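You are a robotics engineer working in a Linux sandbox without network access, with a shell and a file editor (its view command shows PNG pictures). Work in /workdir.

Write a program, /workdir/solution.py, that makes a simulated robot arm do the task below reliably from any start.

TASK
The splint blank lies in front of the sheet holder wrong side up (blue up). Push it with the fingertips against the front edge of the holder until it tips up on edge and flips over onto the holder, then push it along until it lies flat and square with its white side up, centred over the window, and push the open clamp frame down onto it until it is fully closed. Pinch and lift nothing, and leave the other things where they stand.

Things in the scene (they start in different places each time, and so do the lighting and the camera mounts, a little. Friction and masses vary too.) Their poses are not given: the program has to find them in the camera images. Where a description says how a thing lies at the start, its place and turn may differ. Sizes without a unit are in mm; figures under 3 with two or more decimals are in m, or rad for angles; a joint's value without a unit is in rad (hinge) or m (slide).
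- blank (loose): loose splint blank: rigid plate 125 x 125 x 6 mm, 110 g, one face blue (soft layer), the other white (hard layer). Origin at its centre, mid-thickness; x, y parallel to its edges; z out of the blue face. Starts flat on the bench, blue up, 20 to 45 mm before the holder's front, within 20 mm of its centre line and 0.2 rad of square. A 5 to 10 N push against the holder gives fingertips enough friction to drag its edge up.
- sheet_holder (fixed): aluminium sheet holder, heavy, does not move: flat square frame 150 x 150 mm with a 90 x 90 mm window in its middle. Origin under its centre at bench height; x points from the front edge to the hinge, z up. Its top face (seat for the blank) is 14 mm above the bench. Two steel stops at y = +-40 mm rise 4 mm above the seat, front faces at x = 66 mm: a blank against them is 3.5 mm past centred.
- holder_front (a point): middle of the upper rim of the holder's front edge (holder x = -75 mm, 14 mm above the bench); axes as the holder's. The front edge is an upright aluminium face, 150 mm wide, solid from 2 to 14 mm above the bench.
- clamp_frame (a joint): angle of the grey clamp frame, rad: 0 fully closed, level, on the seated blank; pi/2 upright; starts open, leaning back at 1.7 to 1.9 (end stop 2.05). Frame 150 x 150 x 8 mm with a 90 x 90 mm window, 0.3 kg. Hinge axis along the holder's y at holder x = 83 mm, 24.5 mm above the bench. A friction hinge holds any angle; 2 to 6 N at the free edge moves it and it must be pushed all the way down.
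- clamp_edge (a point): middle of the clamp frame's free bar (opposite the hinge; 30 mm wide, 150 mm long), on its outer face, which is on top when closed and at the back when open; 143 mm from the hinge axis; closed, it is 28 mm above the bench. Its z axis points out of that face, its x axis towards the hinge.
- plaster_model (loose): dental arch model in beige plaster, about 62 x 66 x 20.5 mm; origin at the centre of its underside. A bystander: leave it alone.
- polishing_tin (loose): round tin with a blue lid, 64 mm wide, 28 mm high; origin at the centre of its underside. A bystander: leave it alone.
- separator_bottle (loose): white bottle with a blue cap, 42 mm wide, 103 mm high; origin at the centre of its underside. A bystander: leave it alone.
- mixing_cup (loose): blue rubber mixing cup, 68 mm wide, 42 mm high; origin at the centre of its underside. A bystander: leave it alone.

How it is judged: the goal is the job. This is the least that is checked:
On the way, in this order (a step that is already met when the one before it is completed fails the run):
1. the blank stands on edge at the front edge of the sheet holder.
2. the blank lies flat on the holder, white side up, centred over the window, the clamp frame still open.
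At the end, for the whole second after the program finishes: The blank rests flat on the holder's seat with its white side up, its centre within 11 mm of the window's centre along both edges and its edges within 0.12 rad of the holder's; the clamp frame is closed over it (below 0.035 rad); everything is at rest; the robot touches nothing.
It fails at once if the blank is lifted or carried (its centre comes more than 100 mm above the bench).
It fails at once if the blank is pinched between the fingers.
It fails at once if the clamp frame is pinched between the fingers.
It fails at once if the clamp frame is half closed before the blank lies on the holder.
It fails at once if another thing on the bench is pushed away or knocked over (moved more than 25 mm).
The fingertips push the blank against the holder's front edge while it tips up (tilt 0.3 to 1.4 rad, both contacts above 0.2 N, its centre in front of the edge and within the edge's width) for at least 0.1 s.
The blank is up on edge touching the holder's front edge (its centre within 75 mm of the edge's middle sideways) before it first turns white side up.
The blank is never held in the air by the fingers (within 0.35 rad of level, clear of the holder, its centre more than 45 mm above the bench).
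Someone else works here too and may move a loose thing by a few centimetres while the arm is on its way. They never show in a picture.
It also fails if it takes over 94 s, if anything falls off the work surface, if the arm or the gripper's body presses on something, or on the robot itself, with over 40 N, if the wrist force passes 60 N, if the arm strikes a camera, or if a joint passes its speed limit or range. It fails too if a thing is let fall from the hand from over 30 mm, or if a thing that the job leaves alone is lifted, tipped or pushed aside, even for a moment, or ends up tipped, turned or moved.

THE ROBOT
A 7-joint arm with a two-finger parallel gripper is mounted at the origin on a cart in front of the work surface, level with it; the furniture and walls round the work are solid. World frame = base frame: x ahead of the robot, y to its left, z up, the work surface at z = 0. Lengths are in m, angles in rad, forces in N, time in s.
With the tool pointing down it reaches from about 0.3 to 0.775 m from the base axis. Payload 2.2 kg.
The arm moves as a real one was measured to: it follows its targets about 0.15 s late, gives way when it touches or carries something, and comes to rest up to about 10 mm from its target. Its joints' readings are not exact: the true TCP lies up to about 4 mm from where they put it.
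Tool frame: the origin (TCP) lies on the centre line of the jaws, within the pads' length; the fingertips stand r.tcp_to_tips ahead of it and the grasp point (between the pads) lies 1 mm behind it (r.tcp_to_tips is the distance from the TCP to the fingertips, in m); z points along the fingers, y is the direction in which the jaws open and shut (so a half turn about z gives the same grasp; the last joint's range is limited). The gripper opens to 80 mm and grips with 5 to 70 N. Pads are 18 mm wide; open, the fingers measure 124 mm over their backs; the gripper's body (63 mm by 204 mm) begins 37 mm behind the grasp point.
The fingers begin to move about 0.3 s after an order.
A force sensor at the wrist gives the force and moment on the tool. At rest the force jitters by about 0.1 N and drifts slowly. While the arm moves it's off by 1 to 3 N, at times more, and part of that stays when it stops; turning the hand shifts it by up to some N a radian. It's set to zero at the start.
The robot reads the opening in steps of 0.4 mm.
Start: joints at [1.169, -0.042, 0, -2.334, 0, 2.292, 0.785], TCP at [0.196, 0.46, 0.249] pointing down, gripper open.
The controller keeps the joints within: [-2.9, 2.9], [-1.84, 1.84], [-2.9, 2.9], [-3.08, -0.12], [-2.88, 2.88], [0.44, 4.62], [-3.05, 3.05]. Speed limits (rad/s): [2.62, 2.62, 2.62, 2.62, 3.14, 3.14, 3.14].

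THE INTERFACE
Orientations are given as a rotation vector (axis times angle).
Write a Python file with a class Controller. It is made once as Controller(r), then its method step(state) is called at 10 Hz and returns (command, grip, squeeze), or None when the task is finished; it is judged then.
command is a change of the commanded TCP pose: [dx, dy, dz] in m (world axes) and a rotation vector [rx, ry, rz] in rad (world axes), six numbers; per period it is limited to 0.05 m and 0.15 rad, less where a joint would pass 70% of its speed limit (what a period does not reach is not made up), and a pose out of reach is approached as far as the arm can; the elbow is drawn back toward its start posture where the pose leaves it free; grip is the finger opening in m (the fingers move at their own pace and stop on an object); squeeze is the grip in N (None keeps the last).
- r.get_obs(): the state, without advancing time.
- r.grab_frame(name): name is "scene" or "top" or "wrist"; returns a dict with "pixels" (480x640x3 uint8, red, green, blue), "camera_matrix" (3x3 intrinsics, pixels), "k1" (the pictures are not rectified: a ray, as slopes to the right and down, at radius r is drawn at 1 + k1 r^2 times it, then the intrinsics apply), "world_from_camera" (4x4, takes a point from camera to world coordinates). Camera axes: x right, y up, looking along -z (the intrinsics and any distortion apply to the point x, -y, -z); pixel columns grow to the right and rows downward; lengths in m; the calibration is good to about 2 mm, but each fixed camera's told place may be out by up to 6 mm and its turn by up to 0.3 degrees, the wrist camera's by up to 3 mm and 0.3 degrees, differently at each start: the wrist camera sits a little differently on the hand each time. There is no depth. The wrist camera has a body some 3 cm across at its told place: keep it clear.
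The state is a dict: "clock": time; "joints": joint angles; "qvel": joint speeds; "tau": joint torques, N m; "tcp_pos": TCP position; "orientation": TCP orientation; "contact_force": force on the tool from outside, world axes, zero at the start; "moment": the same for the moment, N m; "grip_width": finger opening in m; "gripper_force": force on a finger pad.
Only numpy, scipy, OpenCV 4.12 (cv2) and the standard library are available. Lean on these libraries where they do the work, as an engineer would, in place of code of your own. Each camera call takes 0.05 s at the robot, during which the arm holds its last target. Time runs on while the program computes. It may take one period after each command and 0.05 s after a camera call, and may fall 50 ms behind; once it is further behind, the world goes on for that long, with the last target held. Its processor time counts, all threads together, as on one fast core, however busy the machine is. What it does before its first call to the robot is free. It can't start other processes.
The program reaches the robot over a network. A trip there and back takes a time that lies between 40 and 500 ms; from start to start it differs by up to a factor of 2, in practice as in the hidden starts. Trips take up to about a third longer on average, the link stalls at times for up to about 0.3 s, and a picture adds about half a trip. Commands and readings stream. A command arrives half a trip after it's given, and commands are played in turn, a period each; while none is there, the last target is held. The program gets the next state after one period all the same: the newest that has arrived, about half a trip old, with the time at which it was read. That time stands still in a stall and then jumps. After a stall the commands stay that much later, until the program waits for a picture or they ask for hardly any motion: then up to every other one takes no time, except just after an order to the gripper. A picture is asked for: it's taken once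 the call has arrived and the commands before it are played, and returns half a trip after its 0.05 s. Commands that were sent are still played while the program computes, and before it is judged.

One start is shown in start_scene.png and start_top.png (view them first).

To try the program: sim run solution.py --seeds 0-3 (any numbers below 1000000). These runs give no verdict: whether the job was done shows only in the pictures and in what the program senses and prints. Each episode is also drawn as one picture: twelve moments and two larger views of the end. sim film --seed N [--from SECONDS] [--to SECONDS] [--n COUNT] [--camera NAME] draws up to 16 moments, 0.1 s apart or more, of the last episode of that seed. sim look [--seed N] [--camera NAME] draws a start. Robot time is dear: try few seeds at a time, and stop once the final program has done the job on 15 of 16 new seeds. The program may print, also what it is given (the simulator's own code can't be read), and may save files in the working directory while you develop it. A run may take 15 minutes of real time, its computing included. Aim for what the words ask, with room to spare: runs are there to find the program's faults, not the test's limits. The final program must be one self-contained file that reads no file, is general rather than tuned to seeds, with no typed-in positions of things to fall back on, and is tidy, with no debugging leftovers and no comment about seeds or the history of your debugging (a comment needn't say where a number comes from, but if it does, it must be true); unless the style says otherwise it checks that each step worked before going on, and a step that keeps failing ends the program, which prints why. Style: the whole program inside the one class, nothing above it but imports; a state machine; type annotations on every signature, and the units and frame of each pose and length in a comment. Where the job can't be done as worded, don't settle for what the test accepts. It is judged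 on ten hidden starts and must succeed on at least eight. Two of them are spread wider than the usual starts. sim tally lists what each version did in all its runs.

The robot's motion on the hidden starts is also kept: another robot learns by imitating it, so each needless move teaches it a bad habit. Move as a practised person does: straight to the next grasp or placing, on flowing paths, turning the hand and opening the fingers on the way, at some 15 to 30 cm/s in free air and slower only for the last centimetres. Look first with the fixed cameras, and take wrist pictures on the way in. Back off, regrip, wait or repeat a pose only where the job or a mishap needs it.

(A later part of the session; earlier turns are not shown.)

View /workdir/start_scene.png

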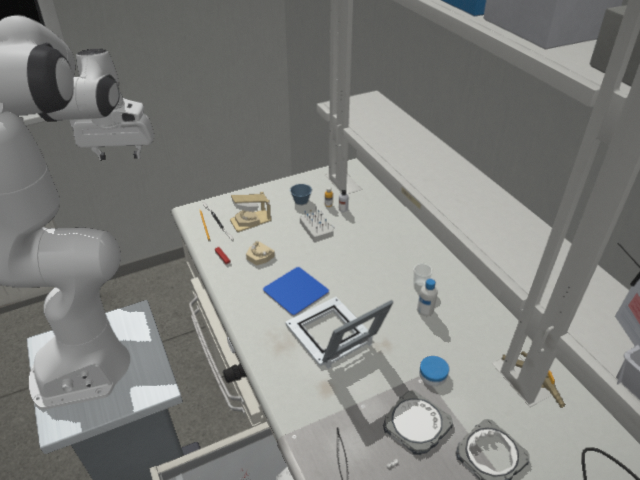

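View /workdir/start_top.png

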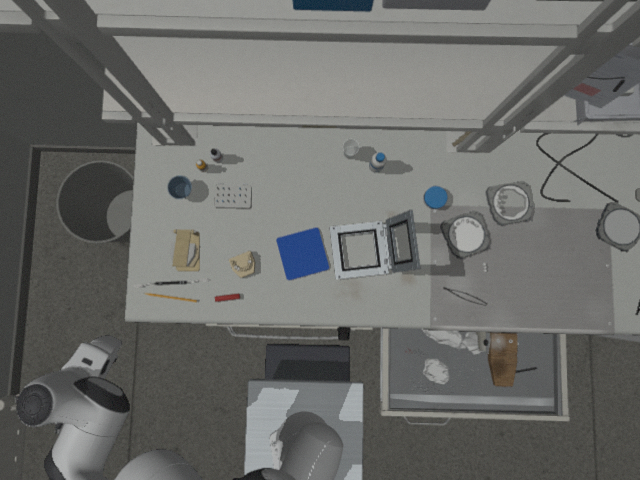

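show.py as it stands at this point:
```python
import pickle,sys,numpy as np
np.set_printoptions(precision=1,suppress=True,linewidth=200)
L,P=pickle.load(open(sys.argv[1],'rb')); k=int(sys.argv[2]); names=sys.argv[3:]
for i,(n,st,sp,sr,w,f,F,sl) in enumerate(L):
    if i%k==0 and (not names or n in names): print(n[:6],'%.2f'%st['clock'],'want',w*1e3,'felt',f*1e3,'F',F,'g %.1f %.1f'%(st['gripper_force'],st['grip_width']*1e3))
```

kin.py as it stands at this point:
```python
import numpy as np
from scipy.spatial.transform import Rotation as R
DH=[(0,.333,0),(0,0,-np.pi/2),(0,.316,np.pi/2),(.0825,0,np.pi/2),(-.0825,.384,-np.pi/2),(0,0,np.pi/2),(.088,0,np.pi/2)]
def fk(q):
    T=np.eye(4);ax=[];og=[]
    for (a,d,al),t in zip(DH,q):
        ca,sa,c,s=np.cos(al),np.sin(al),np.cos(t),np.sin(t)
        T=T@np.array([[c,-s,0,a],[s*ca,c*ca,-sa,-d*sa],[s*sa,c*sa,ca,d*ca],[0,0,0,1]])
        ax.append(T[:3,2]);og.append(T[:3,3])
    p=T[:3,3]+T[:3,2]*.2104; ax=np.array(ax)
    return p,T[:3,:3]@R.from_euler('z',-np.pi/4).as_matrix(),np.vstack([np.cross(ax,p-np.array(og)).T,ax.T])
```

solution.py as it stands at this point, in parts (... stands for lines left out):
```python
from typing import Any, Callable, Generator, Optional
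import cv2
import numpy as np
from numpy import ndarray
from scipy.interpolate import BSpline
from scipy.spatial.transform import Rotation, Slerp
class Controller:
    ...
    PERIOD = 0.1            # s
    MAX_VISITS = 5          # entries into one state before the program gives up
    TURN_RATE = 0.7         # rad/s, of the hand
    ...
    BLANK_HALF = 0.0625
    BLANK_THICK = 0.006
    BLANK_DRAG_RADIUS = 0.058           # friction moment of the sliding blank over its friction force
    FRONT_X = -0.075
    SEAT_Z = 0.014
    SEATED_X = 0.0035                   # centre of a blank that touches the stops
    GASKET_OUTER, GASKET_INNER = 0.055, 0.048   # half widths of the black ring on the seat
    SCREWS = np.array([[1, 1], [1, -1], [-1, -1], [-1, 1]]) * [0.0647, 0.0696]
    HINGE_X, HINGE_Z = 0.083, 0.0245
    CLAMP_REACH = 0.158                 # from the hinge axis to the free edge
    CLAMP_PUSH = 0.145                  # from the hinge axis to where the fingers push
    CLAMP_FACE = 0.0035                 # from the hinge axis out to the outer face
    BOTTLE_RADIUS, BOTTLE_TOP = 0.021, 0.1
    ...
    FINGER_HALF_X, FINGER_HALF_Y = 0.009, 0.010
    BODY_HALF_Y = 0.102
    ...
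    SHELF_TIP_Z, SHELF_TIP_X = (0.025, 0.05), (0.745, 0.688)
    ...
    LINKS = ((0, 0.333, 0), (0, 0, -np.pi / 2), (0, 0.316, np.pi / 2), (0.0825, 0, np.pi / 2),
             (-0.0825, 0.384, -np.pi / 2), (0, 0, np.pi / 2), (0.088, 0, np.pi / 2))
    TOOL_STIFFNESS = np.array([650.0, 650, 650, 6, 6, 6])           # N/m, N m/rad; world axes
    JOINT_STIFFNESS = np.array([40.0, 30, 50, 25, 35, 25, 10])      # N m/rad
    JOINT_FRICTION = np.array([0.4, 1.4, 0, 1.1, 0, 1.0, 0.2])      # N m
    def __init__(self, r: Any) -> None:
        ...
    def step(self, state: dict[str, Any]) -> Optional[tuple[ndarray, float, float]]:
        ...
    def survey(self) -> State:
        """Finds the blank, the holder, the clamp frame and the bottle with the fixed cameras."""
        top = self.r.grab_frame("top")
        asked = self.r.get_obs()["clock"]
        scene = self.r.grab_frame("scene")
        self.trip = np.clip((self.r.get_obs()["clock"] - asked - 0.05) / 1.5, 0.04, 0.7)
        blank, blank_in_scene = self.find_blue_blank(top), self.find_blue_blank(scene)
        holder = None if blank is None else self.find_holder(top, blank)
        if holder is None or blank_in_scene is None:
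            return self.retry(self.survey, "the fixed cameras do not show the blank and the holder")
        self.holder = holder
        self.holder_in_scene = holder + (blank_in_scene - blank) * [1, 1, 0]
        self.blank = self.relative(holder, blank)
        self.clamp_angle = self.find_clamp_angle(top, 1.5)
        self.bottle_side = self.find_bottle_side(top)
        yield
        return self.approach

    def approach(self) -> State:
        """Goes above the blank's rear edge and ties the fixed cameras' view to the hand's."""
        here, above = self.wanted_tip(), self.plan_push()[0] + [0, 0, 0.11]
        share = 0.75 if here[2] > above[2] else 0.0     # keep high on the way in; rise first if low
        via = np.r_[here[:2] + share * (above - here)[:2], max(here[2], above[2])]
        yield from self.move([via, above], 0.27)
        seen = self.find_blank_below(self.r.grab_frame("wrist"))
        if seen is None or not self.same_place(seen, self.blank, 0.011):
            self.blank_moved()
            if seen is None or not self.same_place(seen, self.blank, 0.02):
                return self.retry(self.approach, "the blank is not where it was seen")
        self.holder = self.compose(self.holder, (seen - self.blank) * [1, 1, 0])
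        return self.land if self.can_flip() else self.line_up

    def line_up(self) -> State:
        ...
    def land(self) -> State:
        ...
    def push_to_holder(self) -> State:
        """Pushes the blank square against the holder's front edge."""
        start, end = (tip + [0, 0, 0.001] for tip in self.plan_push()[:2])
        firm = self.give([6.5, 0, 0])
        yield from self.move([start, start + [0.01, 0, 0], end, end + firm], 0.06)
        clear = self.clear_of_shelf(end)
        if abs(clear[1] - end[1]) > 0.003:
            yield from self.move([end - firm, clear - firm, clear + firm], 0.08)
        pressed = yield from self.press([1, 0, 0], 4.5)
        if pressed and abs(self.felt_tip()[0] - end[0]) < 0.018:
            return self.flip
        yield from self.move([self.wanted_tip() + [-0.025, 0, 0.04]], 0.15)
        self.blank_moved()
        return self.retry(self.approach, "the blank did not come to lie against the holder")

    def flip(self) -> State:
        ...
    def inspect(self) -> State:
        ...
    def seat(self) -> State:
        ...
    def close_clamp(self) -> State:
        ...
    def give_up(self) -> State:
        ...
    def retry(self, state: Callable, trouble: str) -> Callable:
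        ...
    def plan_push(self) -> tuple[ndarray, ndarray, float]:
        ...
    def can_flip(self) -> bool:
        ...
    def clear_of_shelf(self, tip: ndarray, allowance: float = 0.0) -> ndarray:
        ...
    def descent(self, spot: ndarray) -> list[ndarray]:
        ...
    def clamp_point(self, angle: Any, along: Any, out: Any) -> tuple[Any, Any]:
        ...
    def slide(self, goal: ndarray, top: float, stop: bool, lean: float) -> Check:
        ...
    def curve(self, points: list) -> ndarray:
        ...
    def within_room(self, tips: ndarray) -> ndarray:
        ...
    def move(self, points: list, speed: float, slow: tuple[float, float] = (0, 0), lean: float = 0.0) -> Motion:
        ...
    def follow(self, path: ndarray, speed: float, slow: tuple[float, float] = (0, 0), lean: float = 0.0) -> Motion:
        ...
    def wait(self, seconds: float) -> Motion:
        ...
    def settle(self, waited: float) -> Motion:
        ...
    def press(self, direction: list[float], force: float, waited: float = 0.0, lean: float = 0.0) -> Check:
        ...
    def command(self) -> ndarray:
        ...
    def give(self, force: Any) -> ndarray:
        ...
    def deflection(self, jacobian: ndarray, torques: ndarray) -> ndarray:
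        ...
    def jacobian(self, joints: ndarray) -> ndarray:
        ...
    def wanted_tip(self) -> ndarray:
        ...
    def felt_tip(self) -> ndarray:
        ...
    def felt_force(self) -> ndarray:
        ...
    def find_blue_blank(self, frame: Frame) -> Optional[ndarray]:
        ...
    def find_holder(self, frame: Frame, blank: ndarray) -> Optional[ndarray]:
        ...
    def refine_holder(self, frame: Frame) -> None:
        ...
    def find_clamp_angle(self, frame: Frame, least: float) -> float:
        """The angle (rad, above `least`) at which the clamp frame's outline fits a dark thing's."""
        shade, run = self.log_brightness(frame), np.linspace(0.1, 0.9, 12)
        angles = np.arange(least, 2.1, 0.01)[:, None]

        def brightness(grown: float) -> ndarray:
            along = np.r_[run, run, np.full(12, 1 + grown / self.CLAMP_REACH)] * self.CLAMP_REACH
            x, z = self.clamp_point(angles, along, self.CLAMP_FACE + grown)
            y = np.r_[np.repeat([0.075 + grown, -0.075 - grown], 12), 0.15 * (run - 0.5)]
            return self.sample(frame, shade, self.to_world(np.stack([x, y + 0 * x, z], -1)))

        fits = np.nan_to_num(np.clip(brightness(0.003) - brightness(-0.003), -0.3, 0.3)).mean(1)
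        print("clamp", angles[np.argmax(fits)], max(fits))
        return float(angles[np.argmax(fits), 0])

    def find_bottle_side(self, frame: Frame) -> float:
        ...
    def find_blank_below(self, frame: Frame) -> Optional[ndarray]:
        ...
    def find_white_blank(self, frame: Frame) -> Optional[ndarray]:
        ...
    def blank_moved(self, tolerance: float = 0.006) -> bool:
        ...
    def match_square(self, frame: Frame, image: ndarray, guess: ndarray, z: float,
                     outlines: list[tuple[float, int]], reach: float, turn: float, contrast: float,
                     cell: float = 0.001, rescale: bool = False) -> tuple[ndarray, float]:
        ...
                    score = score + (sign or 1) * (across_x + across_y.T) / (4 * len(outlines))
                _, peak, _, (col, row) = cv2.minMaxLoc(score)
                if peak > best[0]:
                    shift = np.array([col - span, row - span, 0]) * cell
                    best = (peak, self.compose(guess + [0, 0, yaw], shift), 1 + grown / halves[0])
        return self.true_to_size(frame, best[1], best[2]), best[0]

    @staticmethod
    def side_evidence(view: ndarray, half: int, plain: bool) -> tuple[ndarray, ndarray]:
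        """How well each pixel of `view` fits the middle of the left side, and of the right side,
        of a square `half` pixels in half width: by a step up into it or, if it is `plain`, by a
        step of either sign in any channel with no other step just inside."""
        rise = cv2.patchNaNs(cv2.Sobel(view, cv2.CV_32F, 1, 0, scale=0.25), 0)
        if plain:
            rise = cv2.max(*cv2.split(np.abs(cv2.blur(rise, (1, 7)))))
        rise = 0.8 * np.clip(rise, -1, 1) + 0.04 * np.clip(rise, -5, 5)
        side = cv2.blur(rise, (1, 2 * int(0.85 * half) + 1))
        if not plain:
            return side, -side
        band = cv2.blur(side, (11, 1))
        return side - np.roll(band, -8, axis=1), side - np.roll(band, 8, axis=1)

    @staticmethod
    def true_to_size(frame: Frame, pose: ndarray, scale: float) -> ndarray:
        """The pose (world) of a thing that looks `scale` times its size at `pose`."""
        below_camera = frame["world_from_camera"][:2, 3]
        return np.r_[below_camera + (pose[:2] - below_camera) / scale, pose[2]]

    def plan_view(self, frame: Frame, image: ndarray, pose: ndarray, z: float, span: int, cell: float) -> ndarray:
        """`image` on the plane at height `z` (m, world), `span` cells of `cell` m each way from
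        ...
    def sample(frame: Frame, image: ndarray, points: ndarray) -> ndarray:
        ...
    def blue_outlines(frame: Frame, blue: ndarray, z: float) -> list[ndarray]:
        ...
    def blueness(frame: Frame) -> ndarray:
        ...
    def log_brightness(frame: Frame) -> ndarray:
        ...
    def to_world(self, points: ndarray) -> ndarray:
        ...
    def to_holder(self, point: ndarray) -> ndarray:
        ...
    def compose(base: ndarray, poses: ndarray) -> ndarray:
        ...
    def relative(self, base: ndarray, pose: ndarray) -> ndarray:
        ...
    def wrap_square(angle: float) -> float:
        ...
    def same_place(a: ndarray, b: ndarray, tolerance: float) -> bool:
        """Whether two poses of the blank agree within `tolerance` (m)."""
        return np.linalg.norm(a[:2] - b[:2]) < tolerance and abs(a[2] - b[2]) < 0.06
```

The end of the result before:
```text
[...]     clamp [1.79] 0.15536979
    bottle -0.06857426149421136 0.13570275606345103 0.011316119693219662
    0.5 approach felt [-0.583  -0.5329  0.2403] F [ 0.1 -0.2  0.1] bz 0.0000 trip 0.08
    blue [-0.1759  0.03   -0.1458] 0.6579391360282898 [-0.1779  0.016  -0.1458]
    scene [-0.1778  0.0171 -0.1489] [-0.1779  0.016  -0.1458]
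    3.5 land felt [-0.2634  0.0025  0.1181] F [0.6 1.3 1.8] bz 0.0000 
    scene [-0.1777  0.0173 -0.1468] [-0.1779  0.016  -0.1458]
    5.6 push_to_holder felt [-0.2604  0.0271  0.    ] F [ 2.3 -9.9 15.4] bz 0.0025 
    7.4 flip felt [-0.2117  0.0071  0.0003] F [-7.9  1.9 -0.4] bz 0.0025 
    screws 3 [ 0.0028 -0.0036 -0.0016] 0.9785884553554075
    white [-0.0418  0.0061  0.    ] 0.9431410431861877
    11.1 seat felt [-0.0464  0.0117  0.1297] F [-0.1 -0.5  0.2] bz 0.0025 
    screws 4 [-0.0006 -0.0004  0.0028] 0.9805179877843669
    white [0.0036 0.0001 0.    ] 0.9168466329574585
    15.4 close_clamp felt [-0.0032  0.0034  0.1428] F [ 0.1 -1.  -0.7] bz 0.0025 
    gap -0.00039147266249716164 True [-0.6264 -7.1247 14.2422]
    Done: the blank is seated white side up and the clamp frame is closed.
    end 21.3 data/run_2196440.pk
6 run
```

```bash
cd /workdir; python3 show.py data/run_2195878.pk 1 push_to_holder flip | head -32; echo;  python3 show.py data/run_2196313.pk 1 push_to_holder flip | head -26; sim tally | tail -2
cat > mv.py <<'E'
import pickle,glob,cv2,numpy as np,sys
ims=[]
for fn in sorted(glob.glob('data/run_*.pk'))[-int(sys.argv[1]):]:
  L,P=pickle.load(open(fn,'rb')); S=[p[3]['pixels'] for p in P if p[0]=='scene']
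  d=cv2.absdiff(S[0],S[1])[140:440,190:510]; ims.append(np.clip(d*3.+S[1][140:440,190:510]*.3,0,255).astype(np.uint8)[...,::-1])
while len(ims)%4: ims.append(ims[0]*0)
cv2.imwrite('z.png',np.vstack([np.hstack(ims[i:i+4]) for i in range(0,len(ims),4)]))
E
python3 mv.py 12
```

View /workdir/z.png

```text
push_t 4.87 want [-244.7  -21.    -2.5] felt [-245.7  -22.5    0. ] F [ 0.1 -7.7 18.7] g 9.2 0.4
push_t 4.97 want [-243.3  -20.4    0. ] felt [-245.7  -22.5   -0. ] F [ 0.1 -7.6 18.5] g 9.2 0.4
push_t 5.07 want [-238.6  -20.2    1. ] felt [-245.7  -22.4    0. ] F [-0.3 -5.9 13.9] g 6.9 0.4
push_t 5.17 want [-232.9  -20.2    1. ] felt [-245.6  -22.4    0.2] F [-1.4 -3.5  6.3] g 3.2 0.4
push_t 5.27 want [-227.1  -20.3    1. ] felt [-244.8  -22.2    0.3] F [-1.1  0.5 -0.2] g 0.0 0.4
push_t 5.37 want [-221.3  -20.3    1. ] felt [-239.6  -21.2    0.8] F [ 0.5  0.  -0.5] g 0.0 0.4
push_t 5.47 want [-215.5  -20.4    1. ] felt [-232.5  -20.1    1.4] F [ 0.1  1.1 -1. ] g 0.1 0.4
push_t 5.57 want [-209.8  -20.5    1. ] felt [-225.8  -19.5    1.8] F [-0.   0.7  0.1] g 0.1 0.4
push_t 5.67 want [-204.8  -20.5    1. ] felt [-220.1  -19.6    1.9] F [ 0.8 -0.1 -1.1] g 0.1 0.4
push_t 5.77 want [-201.8  -20.6    1.1] felt [-214.9  -19.9    2. ] F [ 0.1  0.8 -0.7] g 0.1 0.4
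push_t 5.87 want [-200.6  -20.6    1.1] felt [-210.2  -20.1    1.9] F [-10.   -0.5   5.8] g 6.4 0.4
push_t 5.97 want [-200.6  -20.6    1.1] felt [-210.4  -19.9    1.7] F [-5.1 -0.8  4.9] g 2.9 0.4
push_t 6.07 want [-200.6  -20.6    1.1] felt [-210.3  -19.9    1.6] F [-7.  -2.1  7. ] g 3.8 0.4
flip 6.17 want [-200.5  -20.6    2.8] felt [-210.3  -19.9    1.5] F [-7.5 -1.3  7.2] g 4.0 0.4
flip 6.27 want [-200.3  -20.6    6.3] felt [-210.3  -19.9    1.4] F [-7.6 -1.8  7.3] g 4.0 0.4
flip 6.37 want [-199.8  -20.6   11.7] felt [-210.3  -19.9    1.3] F [-8.  -1.5  7.4] g 4.2 0.4
flip 6.47 want [-198.9  -20.6   19. ] felt [-210.2  -19.9    1.5] F [-8.2 -0.2  0.9] g 4.2 0.4
flip 6.57 want [-197.3  -20.6   27.6] felt [-210.2  -19.9    2.5] F [-7.2  0.8 -1.1] g 3.8 0.4
flip 6.67 want [-195.   -20.6   36.1] felt [-210.2  -19.8    6.8] F [-6.1  0.4 -0.6] g 3.3 0.4
flip 6.77 want [-192.   -20.6   44.4] felt [-209.7  -19.7   14.5] F [-7.5 -0.6 -0.1] g 3.5 0.4
flip 6.87 want [-188.4  -20.6   52.4] felt [-208.4  -19.5   24.2] F [-6.4 -1.3  0.7] g 3.6 0.4
flip 6.97 want [-184.2  -20.6   60.2] felt [-206.2  -19.4   34.5] F [-6.7 -1.1  2. ] g 3.7 0.4
flip 7.07 want [-179.5  -20.6   67.6] felt [-203.3  -19.3   44.3] F [-7.   0.3  1. ] g 3.7 0.4
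flip 7.17 want [-174.2  -20.6   74.6] felt [-199.7  -19.2   53.4] F [-7.6 -0.   3.5] g 3.9 0.4
flip 7.27 want [-168.3  -20.6   81.2] felt [-195.6  -19.1   61.8] F [-6.5 -0.1  2. ] g 4.0 0.4
flip 7.37 want [-162.   -20.6   87.4] felt [-190.9  -19.    69.8] F [-6.9 -0.8  2.9] g 4.2 0.4
flip 7.47 want [-155.2  -20.6   93. ] felt [-185.5  -18.9   77.5] F [-7.5 -0.3  5.4] g 4.2 0.4
flip 7.57 want [-148.1  -20.6   98.1] felt [-179.5  -19.1   84.8] F [-6.4  0.4  5.5] g 4.0 0.4
flip 7.67 want [-140.5  -20.6  102.7] felt [-172.9  -18.8   91.7] F [-6.2 -1.   5.9] g 4.2 0.4
flip 7.77 want [-132.6  -20.6  106.6] felt [-165.7  -18.4   98. ] F [-7.2 -0.6  7.7] g 4.7 0.4
flip 7.87 want [-124.5  -20.6  110. ] felt [-158.   -18.1  103.7] F [-6.5 -1.5  8.2] g 4.9 0.4
flip 7.97 want [-116.3  -20.6  112.6] felt [-149.6  -17.9  109. ] F [-5.  -1.6  8.7] g 4.8 0.4

push_t 4.59 want [-252.2  -28.5   -3.7] felt [-251.7  -30.1    0. ] F [ 4.3 -8.2 16.4] g 8.4 0.4
push_t 4.69 want [-251.4  -28.2   -0.7] felt [-251.7  -30.1   -0. ] F [ 4.2 -8.3 16.7] g 8.4 0.4
push_t 4.79 want [-246.8  -27.9    1. ] felt [-251.8  -30.1    0.1] F [ 3.2 -7.4 13.4] g 6.7 0.4
push_t 4.89 want [-241.2  -26.2    1. ] felt [-251.8  -30.     0.2] F [ 1.7 -5.3  7.2] g 3.6 0.4
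push_t 4.99 want [-235.8  -23.8    1. ] felt [-251.6  -30.     0.3] F [-0.9 -1.   0.3] g 0.3 0.4
push_t 5.09 want [-230.6  -21.1    1. ] felt [-248.   -29.1    0.6] F [ 0.   0.3 -0.7] g 0.0 0.4
push_t 5.19 want [-225.4  -18.2    1. ] felt [-241.   -27.5    0.8] F [-0.4 -1.4 -1. ] g 0.1 0.4
push_t 5.29 want [-220.3  -15.4    1. ] felt [-234.2  -25.1    0.7] F [ 0.9  0.  -0.3] g 0.1 0.4
push_t 5.39 want [-215.   -12.9    0.9] felt [-229.1  -22.     1.4] F [-0.1  0.4 -1. ] g 0.1 0.4
push_t 5.49 want [-209.5  -10.6    0.8] felt [-224.9  -18.5    2.3] F [-0.6 -0.  -0.5] g 0.1 0.4
push_t 5.54 want [-204.7   -9.2    0.6] felt [-222.8  -16.7    2.3] F [-0.1  0.  -0.4] g 0.1 0.4
push_t 5.69 want [-201.5   -8.6    0.5] felt [-215.2  -12.3    1.2] F [-0.4 -0.3  0.1] g 0.1 0.4
push_t 5.79 want [-200.2   -8.5    0.4] felt [-211.4  -10.5    0.7] F [-1.7 -0.8  0.8] g 1.0 0.4
push_t 5.89 want [-200.2   -8.5    0.4] felt [-211.3  -10.     0.7] F [-4.  -1.2  1. ] g 1.9 0.4
push_t 5.99 want [-200.2   -8.5    0.4] felt [-211.1  -10.1    0.6] F [-6.4 -2.6  4.9] g 3.3 0.4
flip 6.09 want [-200.3   -8.5    2.1] felt [-211.   -10.1    0.5] F [-7.3 -2.2  6.4] g 3.8 0.4
flip 6.19 want [-200.4   -8.5    5.6] felt [-211.   -10.1    0.5] F [-6.8 -2.3  6.1] g 3.7 0.4
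flip 6.29 want [-200.5   -8.5   11. ] felt [-211.   -10.1    0.5] F [-6.9 -2.2  5.9] g 3.7 0.4
flip 6.39 want [-199.7   -8.5   18.3] felt [-211.1  -10.     0.7] F [-7.4 -2.   1.5] g 3.7 0.4
flip 6.49 want [-198.    -8.5   26.9] felt [-211.1  -10.     1.2] F [-7.3 -1.6 -1.3] g 3.8 0.4
flip 6.59 want [-195.7   -8.5   35.4] felt [-211.1   -9.6    4.5] F [-6.9 -2.1 -1.2] g 3.3 0.4
flip 6.69 want [-192.7   -8.5   43.7] felt [-210.8   -8.8   11.3] F [-5.5 -1.  -0.7] g 3.2 0.4
flip 6.79 want [-189.2   -8.5   51.8] felt [-209.8   -8.1   20.3] F [-5.8 -1.6  0.1] g 3.1 0.4
flip 6.89 want [-185.    -8.5   59.5] felt [-208.    -7.7   30.3] F [-6.2 -1.8  1.1] g 3.2 0.4
flip 6.99 want [-180.2   -8.5   66.9] felt [-205.4   -7.5   40.1] F [-6.8 -1.6  1.1] g 3.2 0.4
flip 7.09 want [-174.9   -8.5   74. ] felt [-202.2   -7.3   49.2] F [-6.8 -1.9  1.5] g 3.4 0.4
version 7, dev.py: 6 runs, on seeds 6-11; peak wrist force 25 N, highest fall 15 mm, largest shift of a thing to be left alone 0 mm
The program as it stands hasn't run.
```

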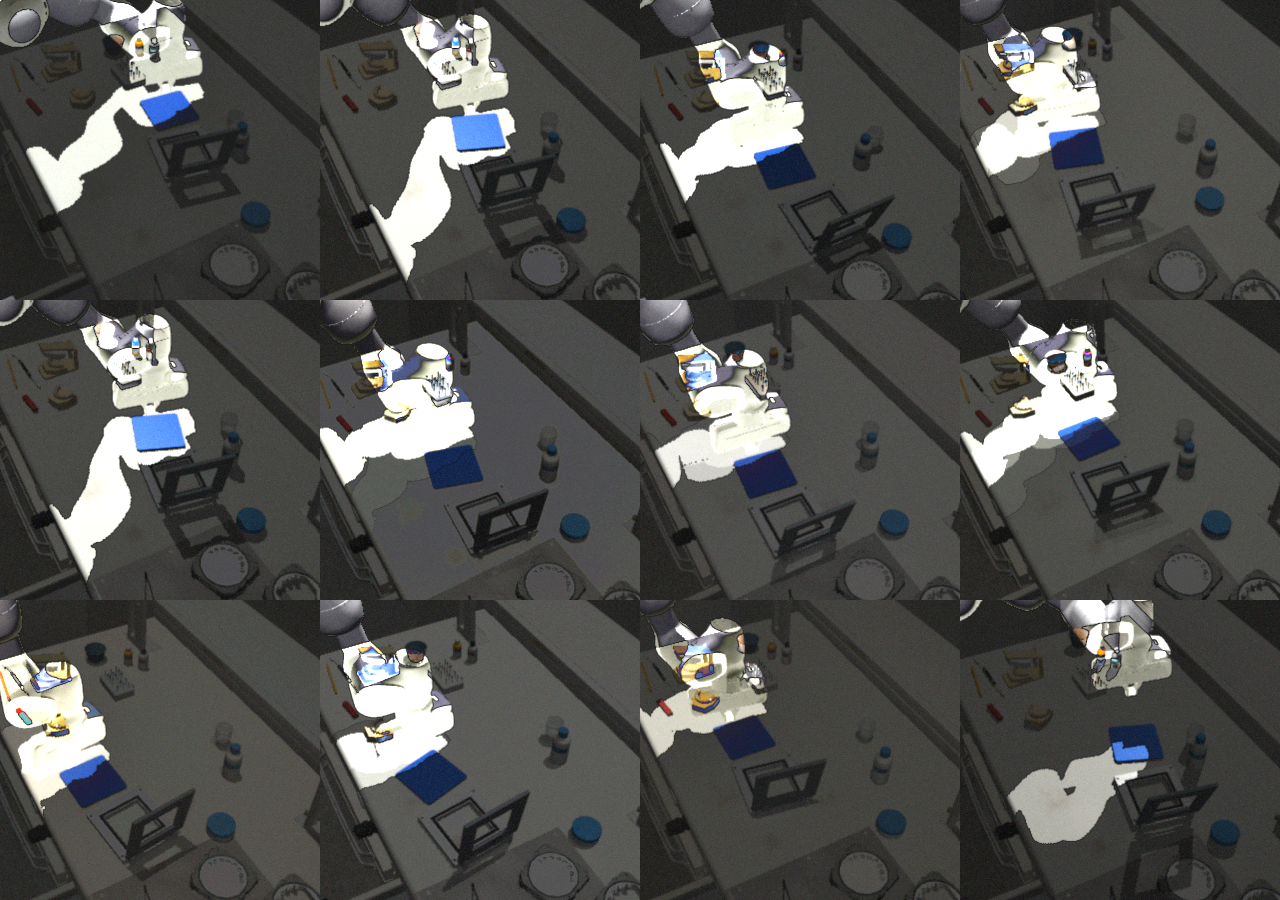

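```bash
cd /workdir; cat > t7.py <<'E'
import pickle,time,numpy as np,cv2,glob,sys,io,contextlib
from solution import Controller
np.set_printoptions(precision=1,suppress=True,linewidth=200)
o,d=pickle.load(open('data/g0_959.pk','rb'))
class Rb:
    tcp_to_tips=.008
    def get_obs(s): return o
for fn in sorted(glob.glob('data/run_*.pk'))[int(sys.argv[1]):]:
  L,P=pickle.load(open(fn,'rb')); c=Controller(Rb())
  C=[l for l in L if l[0]=='close_clamp']
  if not C: continue
  with contextlib.redirect_stdout(io.StringIO()):
    top,sc=P[0][3],P[1][3]; b=c.find_blue_blank(top); c.holder=c.find_holder(top,b); a=c.find_clamp_angle(top,1.5)
    c.holder=c.holder+(c.find_blue_blank(sc)-b)*[1,1,0]; a2=c.find_clamp_angle(sc,0)
  i=next(i for i,l in enumerate(C) if l[1]['gripper_force']>.3 or np.linalg.norm(l[6])>5)
  xm=max(l[5][0] for l in C)
  Z=[l[5][2] for l in L if l[0]=='push_to_holder']
  Fl=[l for l in L if l[0]=='flip']
  rho=[np.hypot(l[5][0]-.009-.083,l[5][2]-.0245) for l in C[i:] if l[1]['gripper_force']>.3]
  print(fn[-10:],'top %.2f scene %.2f edge %.0f'%(a,a2,1e3*c.clamp_point(a,.158,.0035)[0]),'before',C[i-1][5]*1e3,'contact',C[i][5]*1e3,'xmax %.0f'%(xm*1e3),'rho %.0f %.0f'%(min(rho)*1e3,max(rho)*1e3),'pushz %.1f'%(max(Z)*1e3),'flipF %.1f %.1f'%(min(2*l[1]['gripper_force'] for l in Fl[:20]),max(2*l[1]['gripper_force'] for l in Fl)))
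E
python3 t7.py 0
```

```text
2192009.pk top 1.74 scene 1.87 edge 113 before [138.1  -2.4 173.5] contact [124.8   0.4 163. ] xmax 143 rho 140 148 pushz 1.1 flipF 6.4 7.8
2194093.pk top 1.82 scene 1.87 edge 125 before [146.3 -32.2 167.3] contact [133.2 -28.2 160.1] xmax 154 rho 140 149 pushz 1.2 flipF 5.7 8.4
2194111.pk top 1.80 scene 1.93 edge 122 before [148.7  -3.5 174.9] contact [136.9  -2.  164.2] xmax 152 rho 143 148 pushz 0.6 flipF 5.3 7.6
2194131.pk top 1.70 scene 1.85 edge 107 before [121.  -32.9 165.9] contact [114.3 -30.8 164.6] xmax 137 rho 142 148 pushz 0.6 flipF 5.8 7.9
2194145.pk top 1.66 scene 1.78 edge 101 before [117.6  -2.  168. ] contact [105.    1.  164.1] xmax 129 rho 140 148 pushz 0.8 flipF 5.5 7.6
2195773.pk top 1.77 scene 1.89 edge 118 before [144.4  -3.3 177.8] contact [134.2  -1.3 165.2] xmax 145 rho 141 149 pushz 1.0 flipF 5.9 7.7
2195809.pk top 1.80 scene 1.92 edge 122 before [143.   -2.6 167.9] contact [129.   -0.2 162.7] xmax 152 rho 142 148 pushz 0.8 flipF 5.8 7.6
2195878.pk top 1.65 scene 1.77 edge 99 before [122.2  -2.3 173.8] contact [111.3   0.1 163.9] xmax 127 rho 138 148 pushz 2.0 flipF 6.5 9.7
2195890.pk top 1.67 scene 1.77 edge 102 before [118.9  -0.5 166.9] contact [106.6   2.6 162.2] xmax 129 rho 138 148 pushz 3.2 flipF 6.4 13.8
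2196313.pk top 1.75 scene 1.72 edge 115 before [137.7  -2.4 171.1] contact [122.9  -1.1 162.7] xmax 145 rho 139 148 pushz 2.3 flipF 6.3 7.9
2196440.pk top 1.79 scene 1.93 edge 121 before [149.8 -33.4 178.6] contact [138.7 -32.5 166.1] xmax 151 rho 143 149 pushz 0.6 flipF 5.7 7.8
```

```bash
cd /workdir; cat > fit3.py <<'E'
from kin import *
import pickle,sys,glob
np.set_printoptions(precision=2,suppress=True,linewidth=200)
Kq=np.array([40,30,50,25,35,25,10.])
for fn in sorted(glob.glob('data/run_*.pk')):
    L,P=pickle.load(open(fn,'rb')); T=[];Q=[];G=[]
    for i in range(4,len(L)):
        s=L[i][1]
        if abs(L[i][1]['clock']-L[i-4][1]['clock']-.4)>.03 or L[i][0] not in('flip','seat','push_to_holder','close_clamp'): continue
        c,q=L[i-2][2:4]; p,M,J=fk(s['joints'])
        if np.linalg.norm(J[:3]@s['qvel'])>.1: continue
        e=np.r_[s['tcp_pos']-c,(R.from_rotvec(s['orientation'])*R.from_rotvec(q).inv()).as_rotvec()]+.09*J@s['qvel']
        W=np.diag(1/Kq); dq=W@J.T@np.linalg.solve(J@W@J.T,e)
        T.append(J.T@(np.r_[s['contact_force'],s['moment']]-np.r_[[650]*3,[6]*3]*e)-Kq*dq);Q.append(s['qvel']);G.append(s['tau'])
    T,Q,G=map(np.array,(T,Q,G))
    print(fn[-10:],'tau2 %.0f'%G[:,1].mean(),[(round(float(np.median(T[Q[:,j]>.015,j])),2),round(float(np.median(T[Q[:,j]<-.015,j])),2)) for j in (1,3,5)])
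E
python3 fit3.py 2>/dev/null; python3 show.py data/run_2195890.pk 1 push_to_holder flip | head -48
```

```text
2187068.pk tau2 -46 [(0.95, -2.33), (1.79, -0.9), (0.86, -1.38)]
2192009.pk tau2 -37 [(0.79, -1.82), (1.37, -1.32), (1.62, -0.98)]
2192226.pk tau2 -46 [(0.92, -2.26), (1.75, -0.64), (0.79, -1.49)]
2192292.pk tau2 -42 [(0.88, -2.39), (1.12, -0.17), (1.05, -1.38)]
2194093.pk tau2 -38 [(1.01, -1.59), (1.06, -0.18), (1.2, -1.08)]
2194111.pk tau2 -35 [(0.92, -1.88), (1.29, -1.24), (1.16, -1.25)]
2194131.pk tau2 -43 [(2.4, -2.31), (1.05, -1.18), (1.15, -1.31)]
2194145.pk tau2 -38 [(1.27, -1.71), (0.84, -0.57), (1.01, -1.19)]
2195773.pk tau2 -36 [(1.3, -1.73), (0.94, -1.6), (1.06, -1.17)]
2195809.pk tau2 -41 [(0.62, -1.24), (1.13, -1.6), (0.74, -1.44)]
2195878.pk tau2 -31 [(0.74, -1.7), (1.18, -0.9), (1.65, -0.73)]
2195890.pk tau2 -34 [(1.31, -1.14), (0.66, -1.76), (1.53, -1.04)]
2196313.pk tau2 -35 [(0.93, -2.57), (1.1, -1.36), (1.39, -1.29)]
2196440.pk tau2 -45 [(1.28, -2.29), (1.19, -1.1), (1.0, -1.31)]
push_t 4.81 want [-250.4   25.4   -3.2] felt [-251.3   23.8    0. ] F [-0.5 -8.1 17.1] g 8.6 0.4
push_t 4.91 want [-249.4   25.9   -0.5] felt [-251.3   23.8   -0. ] F [-0.7 -8.3 17.3] g 8.7 0.4
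push_t 5.01 want [-245.3   26.2    1. ] felt [-251.3   23.8    0.1] F [-0.6 -7.7 14.1] g 7.1 0.4
push_t 5.11 want [-239.8   27.3    1. ] felt [-251.3   23.9    0.2] F [-1.5 -5.2  8. ] g 3.9 0.4
push_t 5.21 want [-234.6   29.3    1. ] felt [-251.    23.9    0.3] F [-1.4 -0.2  0.4] g 0.2 0.4
push_t 5.31 want [-229.5   31.5    1. ] felt [-247.2   25.3    1. ] F [-0.3  0.5 -1.6] g 0.0 0.4
push_t 5.41 want [-224.4   33.8    1. ] felt [-240.6   27.4    2.2] F [-0.2  1.2  0.1] g 0.1 0.4
push_t 5.51 want [-219.4   36.1    1. ] felt [-234.5   29.4    3.2] F [-1.1 -0.5  0.7] g 0.1 0.4
push_t 5.61 want [-214.2   38.1    1. ] felt [-229.4   31.6    2.8] F [-0.8  0.1  1.2] g 0.7 0.4
push_t 5.72 want [-208.9   39.8    1. ] felt [-224.8   34.9    2.8] F [0.1 0.4 1.3] g 0.7 0.4
push_t 5.81 want [-204.4   40.8    1.1] felt [-220.6   37.     2.7] F [-1.2  0.1  0.6] g 0.3 0.4
push_t 5.91 want [-201.5   41.     1.1] felt [-215.3   38.8    2.2] F [-1.3 -0.4  1.2] g 0.6 0.4
push_t 6.01 want [-200.3   41.1    1.1] felt [-210.9   40.1    2. ] F [-6.5 -1.7  4.6] g 4.0 0.4
push_t 6.11 want [-200.3   41.1    1.1] felt [-210.9   40.2    2. ] F [-6.6 -2.4  4.3] g 3.6 0.4
push_t 6.21 want [-200.3   41.1    1.1] felt [-210.8   40.2    1.9] F [-7.9 -3.   5.4] g 4.4 0.4
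flip 6.31 want [-200.4   41.1    2.9] felt [-210.8   40.2    1.9] F [-8.6 -3.5  6.9] g 4.8 0.4
flip 6.41 want [-200.4   41.1    6.4] felt [-210.9   40.2    1.8] F [-8.5 -3.8  7.5] g 5.0 0.4
flip 6.51 want [-200.3   41.1   11.8] felt [-210.8   40.2    1.8] F [-8.7 -3.8  7.8] g 5.1 0.4
flip 6.61 want [-199.5   41.1   19.1] felt [-210.8   40.3    2.1] F [-8.3 -2.6  1.8] g 4.0 0.4
flip 6.71 want [-197.8   41.1   27.7] felt [-210.8   40.     2.9] F [-7.8 -1.4 -1.5] g 3.2 0.4
flip 6.82 want [-195.5   41.1   36.2] felt [-210.6   39.8    7.5] F [-8.2 -1.6 -0.8] g 3.3 0.4
flip 6.91 want [-192.5   41.1   44.5] felt [-210.1   40.4   14.8] F [-7.5 -1.8 -0.7] g 3.3 0.4
flip 7.01 want [-189.    41.1   52.5] felt [-208.9   41.3   24.9] F [-8.  -2.3  0.6] g 3.3 0.4
flip 7.11 want [-184.8   41.1   60.3] felt [-206.7   41.9   35.4] F [-6.7 -1.1 -0.2] g 3.3 0.4
flip 7.21 want [-180.    41.1   67.7] felt [-203.7   42.    45.1] F [-6.3 -1.   1.9] g 3.3 0.4
flip 7.31 want [-174.7   41.1   74.7] felt [-200.1   41.8   53.8] F [-6.3 -2.2  2. ] g 3.4 0.4
flip 7.41 want [-168.9   41.1   81.3] felt [-196.    41.8   62. ] F [-6.9 -1.8  2.9] g 3.5 0.4
flip 7.51 want [-162.5   41.1   87.4] felt [-191.4   41.9   69.9] F [-6.3 -2.2  2.7] g 3.6 0.4
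flip 7.61 want [-155.8   41.1   93.1] felt [-186.1   41.7   77.5] F [-7.5 -1.9  4. ] g 3.6 0.4
flip 7.71 want [-148.6   41.1   98.2] felt [-180.1   41.2   84.7] F [-7.3 -1.6  4.8] g 3.8 0.4
flip 7.81 want [-141.    41.1  102.7] felt [-173.4   41.8   91.7] F [-6.5 -1.2  4.9] g 4.1 0.4
flip 7.91 want [-133.2   41.1  106.7] felt [-166.1   43.1   98.5] F [-6.4 -2.1  5.8] g 4.4 0.4
flip 8.01 want [-125.    41.1  110. ] felt [-158.5   43.8  104.4] F [-6.1 -1.6  7.4] g 4.6 0.4
flip 8.11 want [-116.9   41.1  112.6] felt [-150.3   43.7  109.6] F [-5.8 -2.6  7.9] g 4.6 0.4
flip 8.21 want [-110.2   41.1  114.3] felt [-141.3   43.4  114.1] F [-4.3 -0.9  8.4] g 4.6 0.4
flip 8.31 want [-104.4   41.1  115.5] felt [-132.1   43.   118.1] F [-3.9 -1.9  9.6] g 4.5 0.4
flip 8.41 want [-98.6  41.1 116.3] felt [-123.    42.6  121.1] F [-3.5 -3.1  8.2] g 4.7 0.4
flip 8.51 want [-92.7  41.1 116.8] felt [-115.3   41.8  123.2] F [-2.  -2.1  7.2] g 3.3 0.4
flip 8.61 want [-86.9  41.1 117.1] felt [-109.    40.6  124.2] F [-2.3 -3.   7.1] g 3.8 0.4
flip 8.71 want [-81.   41.1 117. ] felt [-103.2   40.7  125. ] F [-2.7 -3.3  8.9] g 4.5 0.4
flip 8.81 want [-75.1  41.1 117. ] felt [-97.1  41.2 125.8] F [-1.7 -2.5  9.5] g 4.7 0.4
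flip 8.91 want [-69.3  41.1 117.8] felt [-90.5  41.4 126.1] F [-1.1 -1.7  9.8] g 4.8 0.4
flip 9.02 want [-63.4  41.1 118.3] felt [-83.3  41.  124.9] F [-0.4 -2.4 11.9] g 6.9 0.4
flip 9.11 want [-57.6  41.1 118.5] felt [-77.   41.8 124.9] F [ 0.6 -3.   6.5] g 3.3 0.4
flip 9.21 want [-51.9  41.1 118.8] felt [-70.7  41.7 124.2] F [ 0.1 -1.5  5.9] g 2.5 0.4
flip 9.31 want [-47.7  41.1 122.9] felt [-64.7  41.6 123.3] F [ 0.5 -1.6  3.2] g 1.9 0.4
flip 9.41 want [-43.9  41.1 126.7] felt [-58.8  41.6 122.1] F [ 0.2 -0.8  2. ] g 1.2 0.4
flip 9.51 want [-41.4  41.1 129.2] felt [-53.4  41.7 121. ] F [ 0.5 -0.7 -0.9] g 0.0 0.4
```

```bash
cd /workdir; python3 - <<'E'
s=open('solution.py').read()
s=s.replace("""        print("clamp", angles[np.argmax(fits)], max(fits))
        return float(angles[np.argmax(fits), 0])""","""        best = angles[(fits > 0.85 * fits.max()) & (np.abs(angles[:, 0] - angles[np.argmax(fits)]) < 0.2)]
        print("clamp", best.mean(), max(fits))
        return float(best.mean())""")
s=s.replace("""        return np.linalg.norm(a[:2] - b[:2]) < tolerance and abs(a[2] - b[2]) < 0.06""","""        return np.linalg.norm((a - b) * [1, 1, np.sqrt(2) * self.BLANK_HALF]) < tolerance""")
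s=s.replace("""    @staticmethod
    def same_place(a: ndarray, b: ndarray, tolerance: float) -> bool:
        \"\"\"Whether two poses of the blank agree within `tolerance` (m).\"\"\"""","""    def same_place(self, a: ndarray, b: ndarray, tolerance: float) -> bool:
        \"\"\"Whether two poses of the blank put its corners within `tolerance` (m, r.m.s.).\"\"\"""")
s=s.replace("self.same_place(seen, self.blank, 0.02)","self.same_place(seen, self.blank, 0.025)").replace("self.same_place(seen, self.blank, 0.011)","self.same_place(seen, self.blank, 0.012)")
s=s.replace("""        self.bottle_side = self.find_bottle_side(top)
""","""        self.bottle_side = self.find_bottle_side(top)
        self.holder = (holder + self.holder_in_scene) / 2
""")
s=s.replace("tip + [0, 0, 0.001] for tip","tip + [0, 0, 0.0004] for tip")
open('solution.py','w').write(s)
E
python3 t7.py 0 | cut -c1-45; mkdir -p looks; time (for s in $(seq 100 159); do f=$(sim look --seed $s --camera top | awk '{print $2}'); mv $f looks/$s.png; done)
cat > t8.py <<'E'
import pickle,numpy as np,cv2,glob,io,contextlib
from solution import Controller
np.set_printoptions(precision=3,suppress=True,linewidth=200)
o,d=pickle.load(open('data/g0_959.pk','rb'))
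class Rb:
    tcp_to_tips=.008
    def get_obs(s): return o
for fn in sorted(glob.glob('looks/*.png')):
    c=Controller(Rb()); f=dict(d['top']); f['pixels']=cv2.imread(fn)[...,::-1].copy(); out=io.StringIO()
    with contextlib.redirect_stdout(out):
        b=c.find_blue_blank(f); c.holder=c.find_holder(f,b); c.blank=c.relative(c.holder,b); a=c.find_clamp_angle(f,1.5); sd=c.find_bottle_side(f)
    L=out.getvalue().split('\n'); sc=float(L[0].split()[-1]); bot=[np.array(l.split()[1:3],float) for l in L if l.startswith('bottle')]
    be=-c.blueness(f); spot=c.plan_push()[0]; dm=9
    for ol in c.blue_outlines(f,be+.1,.015):
        if .001<cv2.contourArea(ol): dm=min(dm,np.linalg.norm(ol-c.to_world(spot)[:2],axis=1).min())
    print(fn[6:9],c.holder+[0,0,np.pi/2],c.blank,'sc %.2f cl %.2f'%(sc,a),'bot',bot,sd,'model %.3f'%dm,'yf %.3f'%c.plan_push()[2],c.can_flip())
E
python3 t8.py
```

```text
2192009.pk top 1.78 scene 1.88 edge 119 befor
2194093.pk top 1.81 scene 1.88 edge 124 befor
2194111.pk top 1.82 scene 1.93 edge 125 befor
2194131.pk top 1.71 scene 1.85 edge 108 befor
2194145.pk top 1.67 scene 1.78 edge 101 befor
2195773.pk top 1.79 scene 1.93 edge 120 befor
2195809.pk top 1.83 scene 1.92 edge 127 befor
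2195878.pk top 1.69 scene 1.78 edge 104 befor
2195890.pk top 1.67 scene 1.78 edge 102 befor
2196313.pk top 1.76 scene 1.79 edge 116 befor
2196440.pk top 1.80 scene 1.93 edge 122 befor
100 [ 0.47  -0.141 -0.203] [-0.156  0.001  0.168] sc 0.52 cl 1.79 bot [array([-0.03 ,  0.289])] 0.0 model 0.097 yf 0.005 True
101 [ 0.509 -0.164  0.012] [-0.171  0.016 -0.015] sc 0.61 cl 1.82 bot [array([-0.003,  0.236])] 0.0 model 0.124 yf 0.006 True
102 [ 0.55  -0.181 -0.061] [-0.163 -0.004  0.056] sc 0.62 cl 1.87 bot [array([-0.021,  0.198])] 0.0 model 0.236 yf 0.000 True
103 [ 0.473 -0.205  0.151] [-0.159 -0.014  0.056] sc 0.71 cl 1.78 bot [array([-0.006,  0.297])] 0.0 model 0.302 yf -0.008 True
104 [ 0.495 -0.113 -0.141] [-0.173  0.009 -0.03 ] sc 0.79 cl 1.78 bot [array([0.054, 0.273])] 0.0 model 0.175 yf 0.000 True
105 [ 0.542 -0.097  0.028] [-0.17  -0.011  0.022] sc 0.73 cl 1.78 bot [array([0.09 , 0.244])] 0.0 model 0.149 yf -0.002 True
106 [ 0.543 -0.094 -0.034] [-0.158 -0.015 -0.12 ] sc 0.76 cl 1.71 bot [array([0.039, 0.183])] 0.0 model 0.197 yf -0.015 True
107 [ 0.581 -0.072  0.118] [-0.168 -0.016  0.194] sc 0.71 cl 1.67 bot [array([0.157, 0.165])] 0.0 model 0.137 yf -0.007 True
108 [ 0.655 -0.218 -0.088] [-0.176 -0.019  0.168] sc 0.73 cl 1.72 bot [array([0.045, 0.125])] 1.0 model 0.280 yf -0.008 True
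109 [ 0.461 -0.145 -0.079] [-0.167 -0.012  0.   ] sc 0.79 cl 1.77 bot [array([0.018, 0.265])] 0.0 model 0.084 yf -0.003 True
110 [ 0.522 -0.19  -0.025] [-0.174  0.013  0.082] sc 0.71 cl 1.64 bot [array([-0.02 ,  0.213])] 0.0 model 0.106 yf 0.005 True
111 [ 0.517 -0.144  0.093] [-0.164 -0.015  0.183] sc 0.78 cl 1.71 bot [array([0.081, 0.226])] 0.0 model 0.072 yf -0.007 True
112 [ 0.533 -0.119 -0.168] [-0.178  0.002 -0.105] sc 0.74 cl 1.71 bot [array([-0.002,  0.241])] 0.0 model 0.085 yf 0.000 True
113 [ 0.655 -0.159  0.001] [-0.168  0.018 -0.112] sc 0.58 cl 1.67 bot [array([0.032, 0.133])] 1.0 model 0.259 yf 0.009 True
114 [ 0.643 -0.105  0.081] [-0.166  0.007  0.   ] sc 0.72 cl 1.84 bot [array([0.071, 0.132])] 1.0 model 0.193 yf 0.000 True
115 [ 0.569 -0.152  0.123] [-0.181 -0.017 -0.03 ] sc 0.77 cl 1.70 bot [array([0.063, 0.181])] 0.0 model 0.652 yf -0.004 True
116 [ 0.57  -0.052  0.166] [-0.17   0.005  0.007] sc 0.64 cl 1.74 bot [array([0.131, 0.175])] 0.0 model 0.150 yf 0.000 True
117 [ 0.579 -0.214 -0.081] [-0.166 -0.009 -0.041] sc 0.67 cl 1.66 bot [array([-0.055,  0.152])] 1.0 model 0.267 yf 0.000 True
118 [ 0.603 -0.165 -0.125] [-0.166 -0.017  0.168] sc 0.66 cl 1.72 bot [array([-0.  ,  0.15])] 1.0 model 0.125 yf -0.009 True
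119 [ 0.498 -0.202 -0.107] [-0.162 -0.018 -0.198] sc 0.71 cl 1.76 bot [array([-0.054,  0.269])] 0.0 model 0.287 yf -0.021 True
120 [ 0.514 -0.167  0.063] [-0.166 -0.    -0.056] sc 0.71 cl 1.85 bot [array([0.025, 0.23 ])] 0.0 model 0.257 yf -0.000 True
121 [ 0.52  -0.176  0.059] [-0.163  0.017 -0.056] sc 0.45 cl 1.70 bot [array([-0.002,  0.226])] 0.0 model 0.272 yf 0.009 True
122 [ 0.55  -0.172 -0.09 ] [-0.161  0.001 -0.168] sc 0.59 cl 1.85 bot [array([-0.009,  0.242])] 0.0 model 0.268 yf -0.001 True
123 [ 0.634 -0.202 -0.139] [-0.176  0.014 -0.09 ] sc 0.69 cl 1.96 bot [array([0.152, 0.069]), array([0.126, 0.086]), array([-0.051,  0.152])] 1.0 model 0.235 yf 0.002 True
124 [ 0.507 -0.148  0.116] [-0.164  0.018  0.03 ] sc 0.74 cl 1.73 bot [array([0.094, 0.245])] 0.0 model 0.054 yf 0.010 True
125 [ 0.69  -0.128 -0.143] [-0.178  0.01   0.146] sc 0.57 cl 1.72 bot [array([0.155, 0.122])] 0.0 model 0.247 yf 0.005 False
126 [ 0.611 -0.145  0.219] [-0.179 -0.014  0.168] sc 0.75 cl 1.81 bot [array([0.022, 0.158])] 1.0 model 0.070 yf -0.002 True
127 [ 0.609 -0.144  0.183] [-0.174  0.006  0.112] sc 0.68 cl 1.71 bot [array([0.103, 0.167])] 1.0 model 0.202 yf 0.000 True
128 [ 0.557 -0.074 -0.015] [-0.18   0.004  0.142] sc 0.75 cl 1.78 bot [array([0.083, 0.243])] 0.0 model 0.144 yf -0.000 True
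129 [ 0.506 -0.234  0.134] [-0.162  0.011 -0.056] sc 0.75 cl 1.86 bot [array([0.01 , 0.255])] 0.0 model 0.166 yf 0.004 True
130 [ 0.518 -0.135 -0.02 ] [-0.161 -0.004  0.022] sc 0.69 cl 1.80 bot [array([-0.025,  0.251])] 0.0 model 0.229 yf 0.000 True
131 [ 0.604 -0.132 -0.159] [-0.177  0.019  0.03 ] sc 0.65 cl 1.78 bot [array([0.043, 0.157])] 1.0 model 0.132 yf 0.007 True
132 [ 0.528 -0.148  0.128] [-0.159  0.005  0.176] sc 0.69 cl 1.85 bot [array([0.005, 0.209])] 0.0 model 0.134 yf 0.008 True
133 [ 0.638 -0.137  0.035] [-0.165 -0.012  0.168] sc 0.50 cl 1.76 bot [array([0.099, 0.132])] 1.0 model 0.222 yf -0.004 True
134 [ 0.582 -0.119  0.129] [-0.174  0.014  0.056] sc 0.58 cl 1.70 bot [array([0.088, 0.151])] 1.0 model 0.098 yf 0.003 True
135 [ 0.597 -0.121  0.183] [-0.172 -0.011  0.   ] sc 0.57 cl 1.86 bot [array([0.088, 0.154])] 1.0 model 0.020 yf -0.001 True
136 [ 0.545 -0.18  -0.082] [-0.158 -0.    -0.112] sc 0.59 cl 1.68 bot [array([-0.045,  0.206])] 0.0 model 0.265 yf 0.000 True
137 [ 0.507 -0.212  0.067] [-0.169 -0.001 -0.064] sc 0.77 cl 1.68 bot [array([-0.065,  0.244])] 0.0 model 0.276 yf -0.000 True
138 [ 0.468 -0.187  0.173] [-0.159  0.004 -0.135] sc 0.54 cl 1.68 bot [array([0.025, 0.281])] 0.0 model 0.274 yf 0.000 True
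139 [ 0.575 -0.102 -0.194] [-0.156 -0.016 -0.112] sc 0.67 cl 1.82 bot [array([0.109, 0.171])] 1.0 model 0.182 yf -0.016 True
140 [ 0.512 -0.037 -0.12 ] [-0.167  0.002 -0.112] sc 0.77 cl 1.71 bot [array([0.14 , 0.275])] 0.0 model 0.135 yf 0.000 True
141 [ 0.436 -0.139 -0.125] [-0.168  0.004 -0.086] sc 0.75 cl 1.78 bot [array([-0.076,  0.282])] 0.0 model 0.104 yf 0.000 True
142 [ 0.43  -0.096  0.189] [-0.163  0.018 -0.112] sc 0.68 cl 1.75 bot [array([0.129, 0.306])] 0.0 model 0.025 yf 0.011 True
143 [ 0.66  -0.174  0.093] [-0.161  0.019 -0.168] sc 0.56 cl 1.72 bot [array([0.014, 0.124])] 1.0 model 0.263 yf 0.011 True
144 [ 0.526 -0.144 -0.166] [-0.173 -0.021  0.168] sc 0.56 cl 1.77 bot [array([-0.029,  0.227])] 0.0 model 0.221 yf -0.011 True
145 [ 0.574 -0.114 -0.141] [-0.158  0.007  0.112] sc 0.69 cl 1.73 bot [array([0.027, 0.191])] 0.0 model 0.220 yf 0.006 True
146 [ 0.475 -0.222 -0.026] [-0.156 -0.012  0.079] sc 0.56 cl 1.66 bot [array([-0.053,  0.297])] 0.0 model 0.298 yf -0.006 True
147 [ 0.609 -0.08  -0.056] [-0.177 -0.007  0.135] sc 0.73 cl 1.74 bot [array([0.064, 0.134])] 1.0 model 0.118 yf 0.000 True
148 [ 0.52  -0.202  0.072] [-0.17   0.019 -0.112] sc 0.72 cl 1.75 bot [array([-0.027,  0.217])] 0.0 model 0.138 yf 0.009 True
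149 [ 0.45  -0.201  0.067] [-0.169 -0.012  0.198] sc 0.74 cl 1.77 bot [array([-0.008,  0.3  ])] 0.0 model 0.056 yf -0.002 True
150 [ 0.577 -0.242 -0.048] [-0.163  0.012 -0.168] sc 0.73 cl 1.72 bot [array([-0.099,  0.191])] 0.0 model 0.313 yf 0.004 True
151 [ 0.581 -0.1    0.073] [-0.169 -0.001  0.168] sc 0.54 cl 1.74 bot [array([0.14, 0.19])] 0.0 model 0.159 yf -0.000 True
152 [ 0.483 -0.225  0.   ] [-0.168  0.013 -0.056] sc 0.75 cl 1.72 bot [array([-0.026,  0.261])] 0.0 model 0.135 yf 0.003 True
153 [ 0.538 -0.141  0.137] [-0.172  0.018  0.03 ] sc 0.62 cl 1.83 bot [array([0.029, 0.207])] 0.0 model 0.222 yf 0.008 True
154 [ 0.552 -0.114 -0.139] [-0.157 -0.017  0.142] sc 0.71 cl 1.84 bot [array([0.034, 0.188])] 0.0 model 0.108 yf -0.011 True
155 [ 0.497 -0.195  0.034] [-0.176  0.01   0.142] sc 0.75 cl 1.73 bot [array([0.007, 0.268])] 0.0 model 0.271 yf 0.005 True
156 [ 0.508 -0.167 -0.18 ] [-0.173  0.009  0.105] sc 0.69 cl 1.65 bot [array([0.006, 0.223])] 0.0 model 0.147 yf 0.002 True
157 [ 0.606 -0.083 -0.124] [-0.172  0.016  0.09 ] sc 0.72 cl 1.84 bot [array([0.117, 0.179])] 0.0 model 0.209 yf 0.009 True
158 [ 0.616 -0.198  0.015] [-0.162  0.019  0.198] sc 0.56 cl 1.67 bot [array([-0.05,  0.15])] 1.0 model 0.301 yf 0.023 True
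159 [ 0.464 -0.226 -0.067] [-0.155 -0.005  0.168] sc 0.72 cl 1.66 bot [array([-0.066,  0.284])] 0.0 model 0.104 yf 0.000 True

real	6m35.370s
user	0m4.545s
sys	0m1.857s
```

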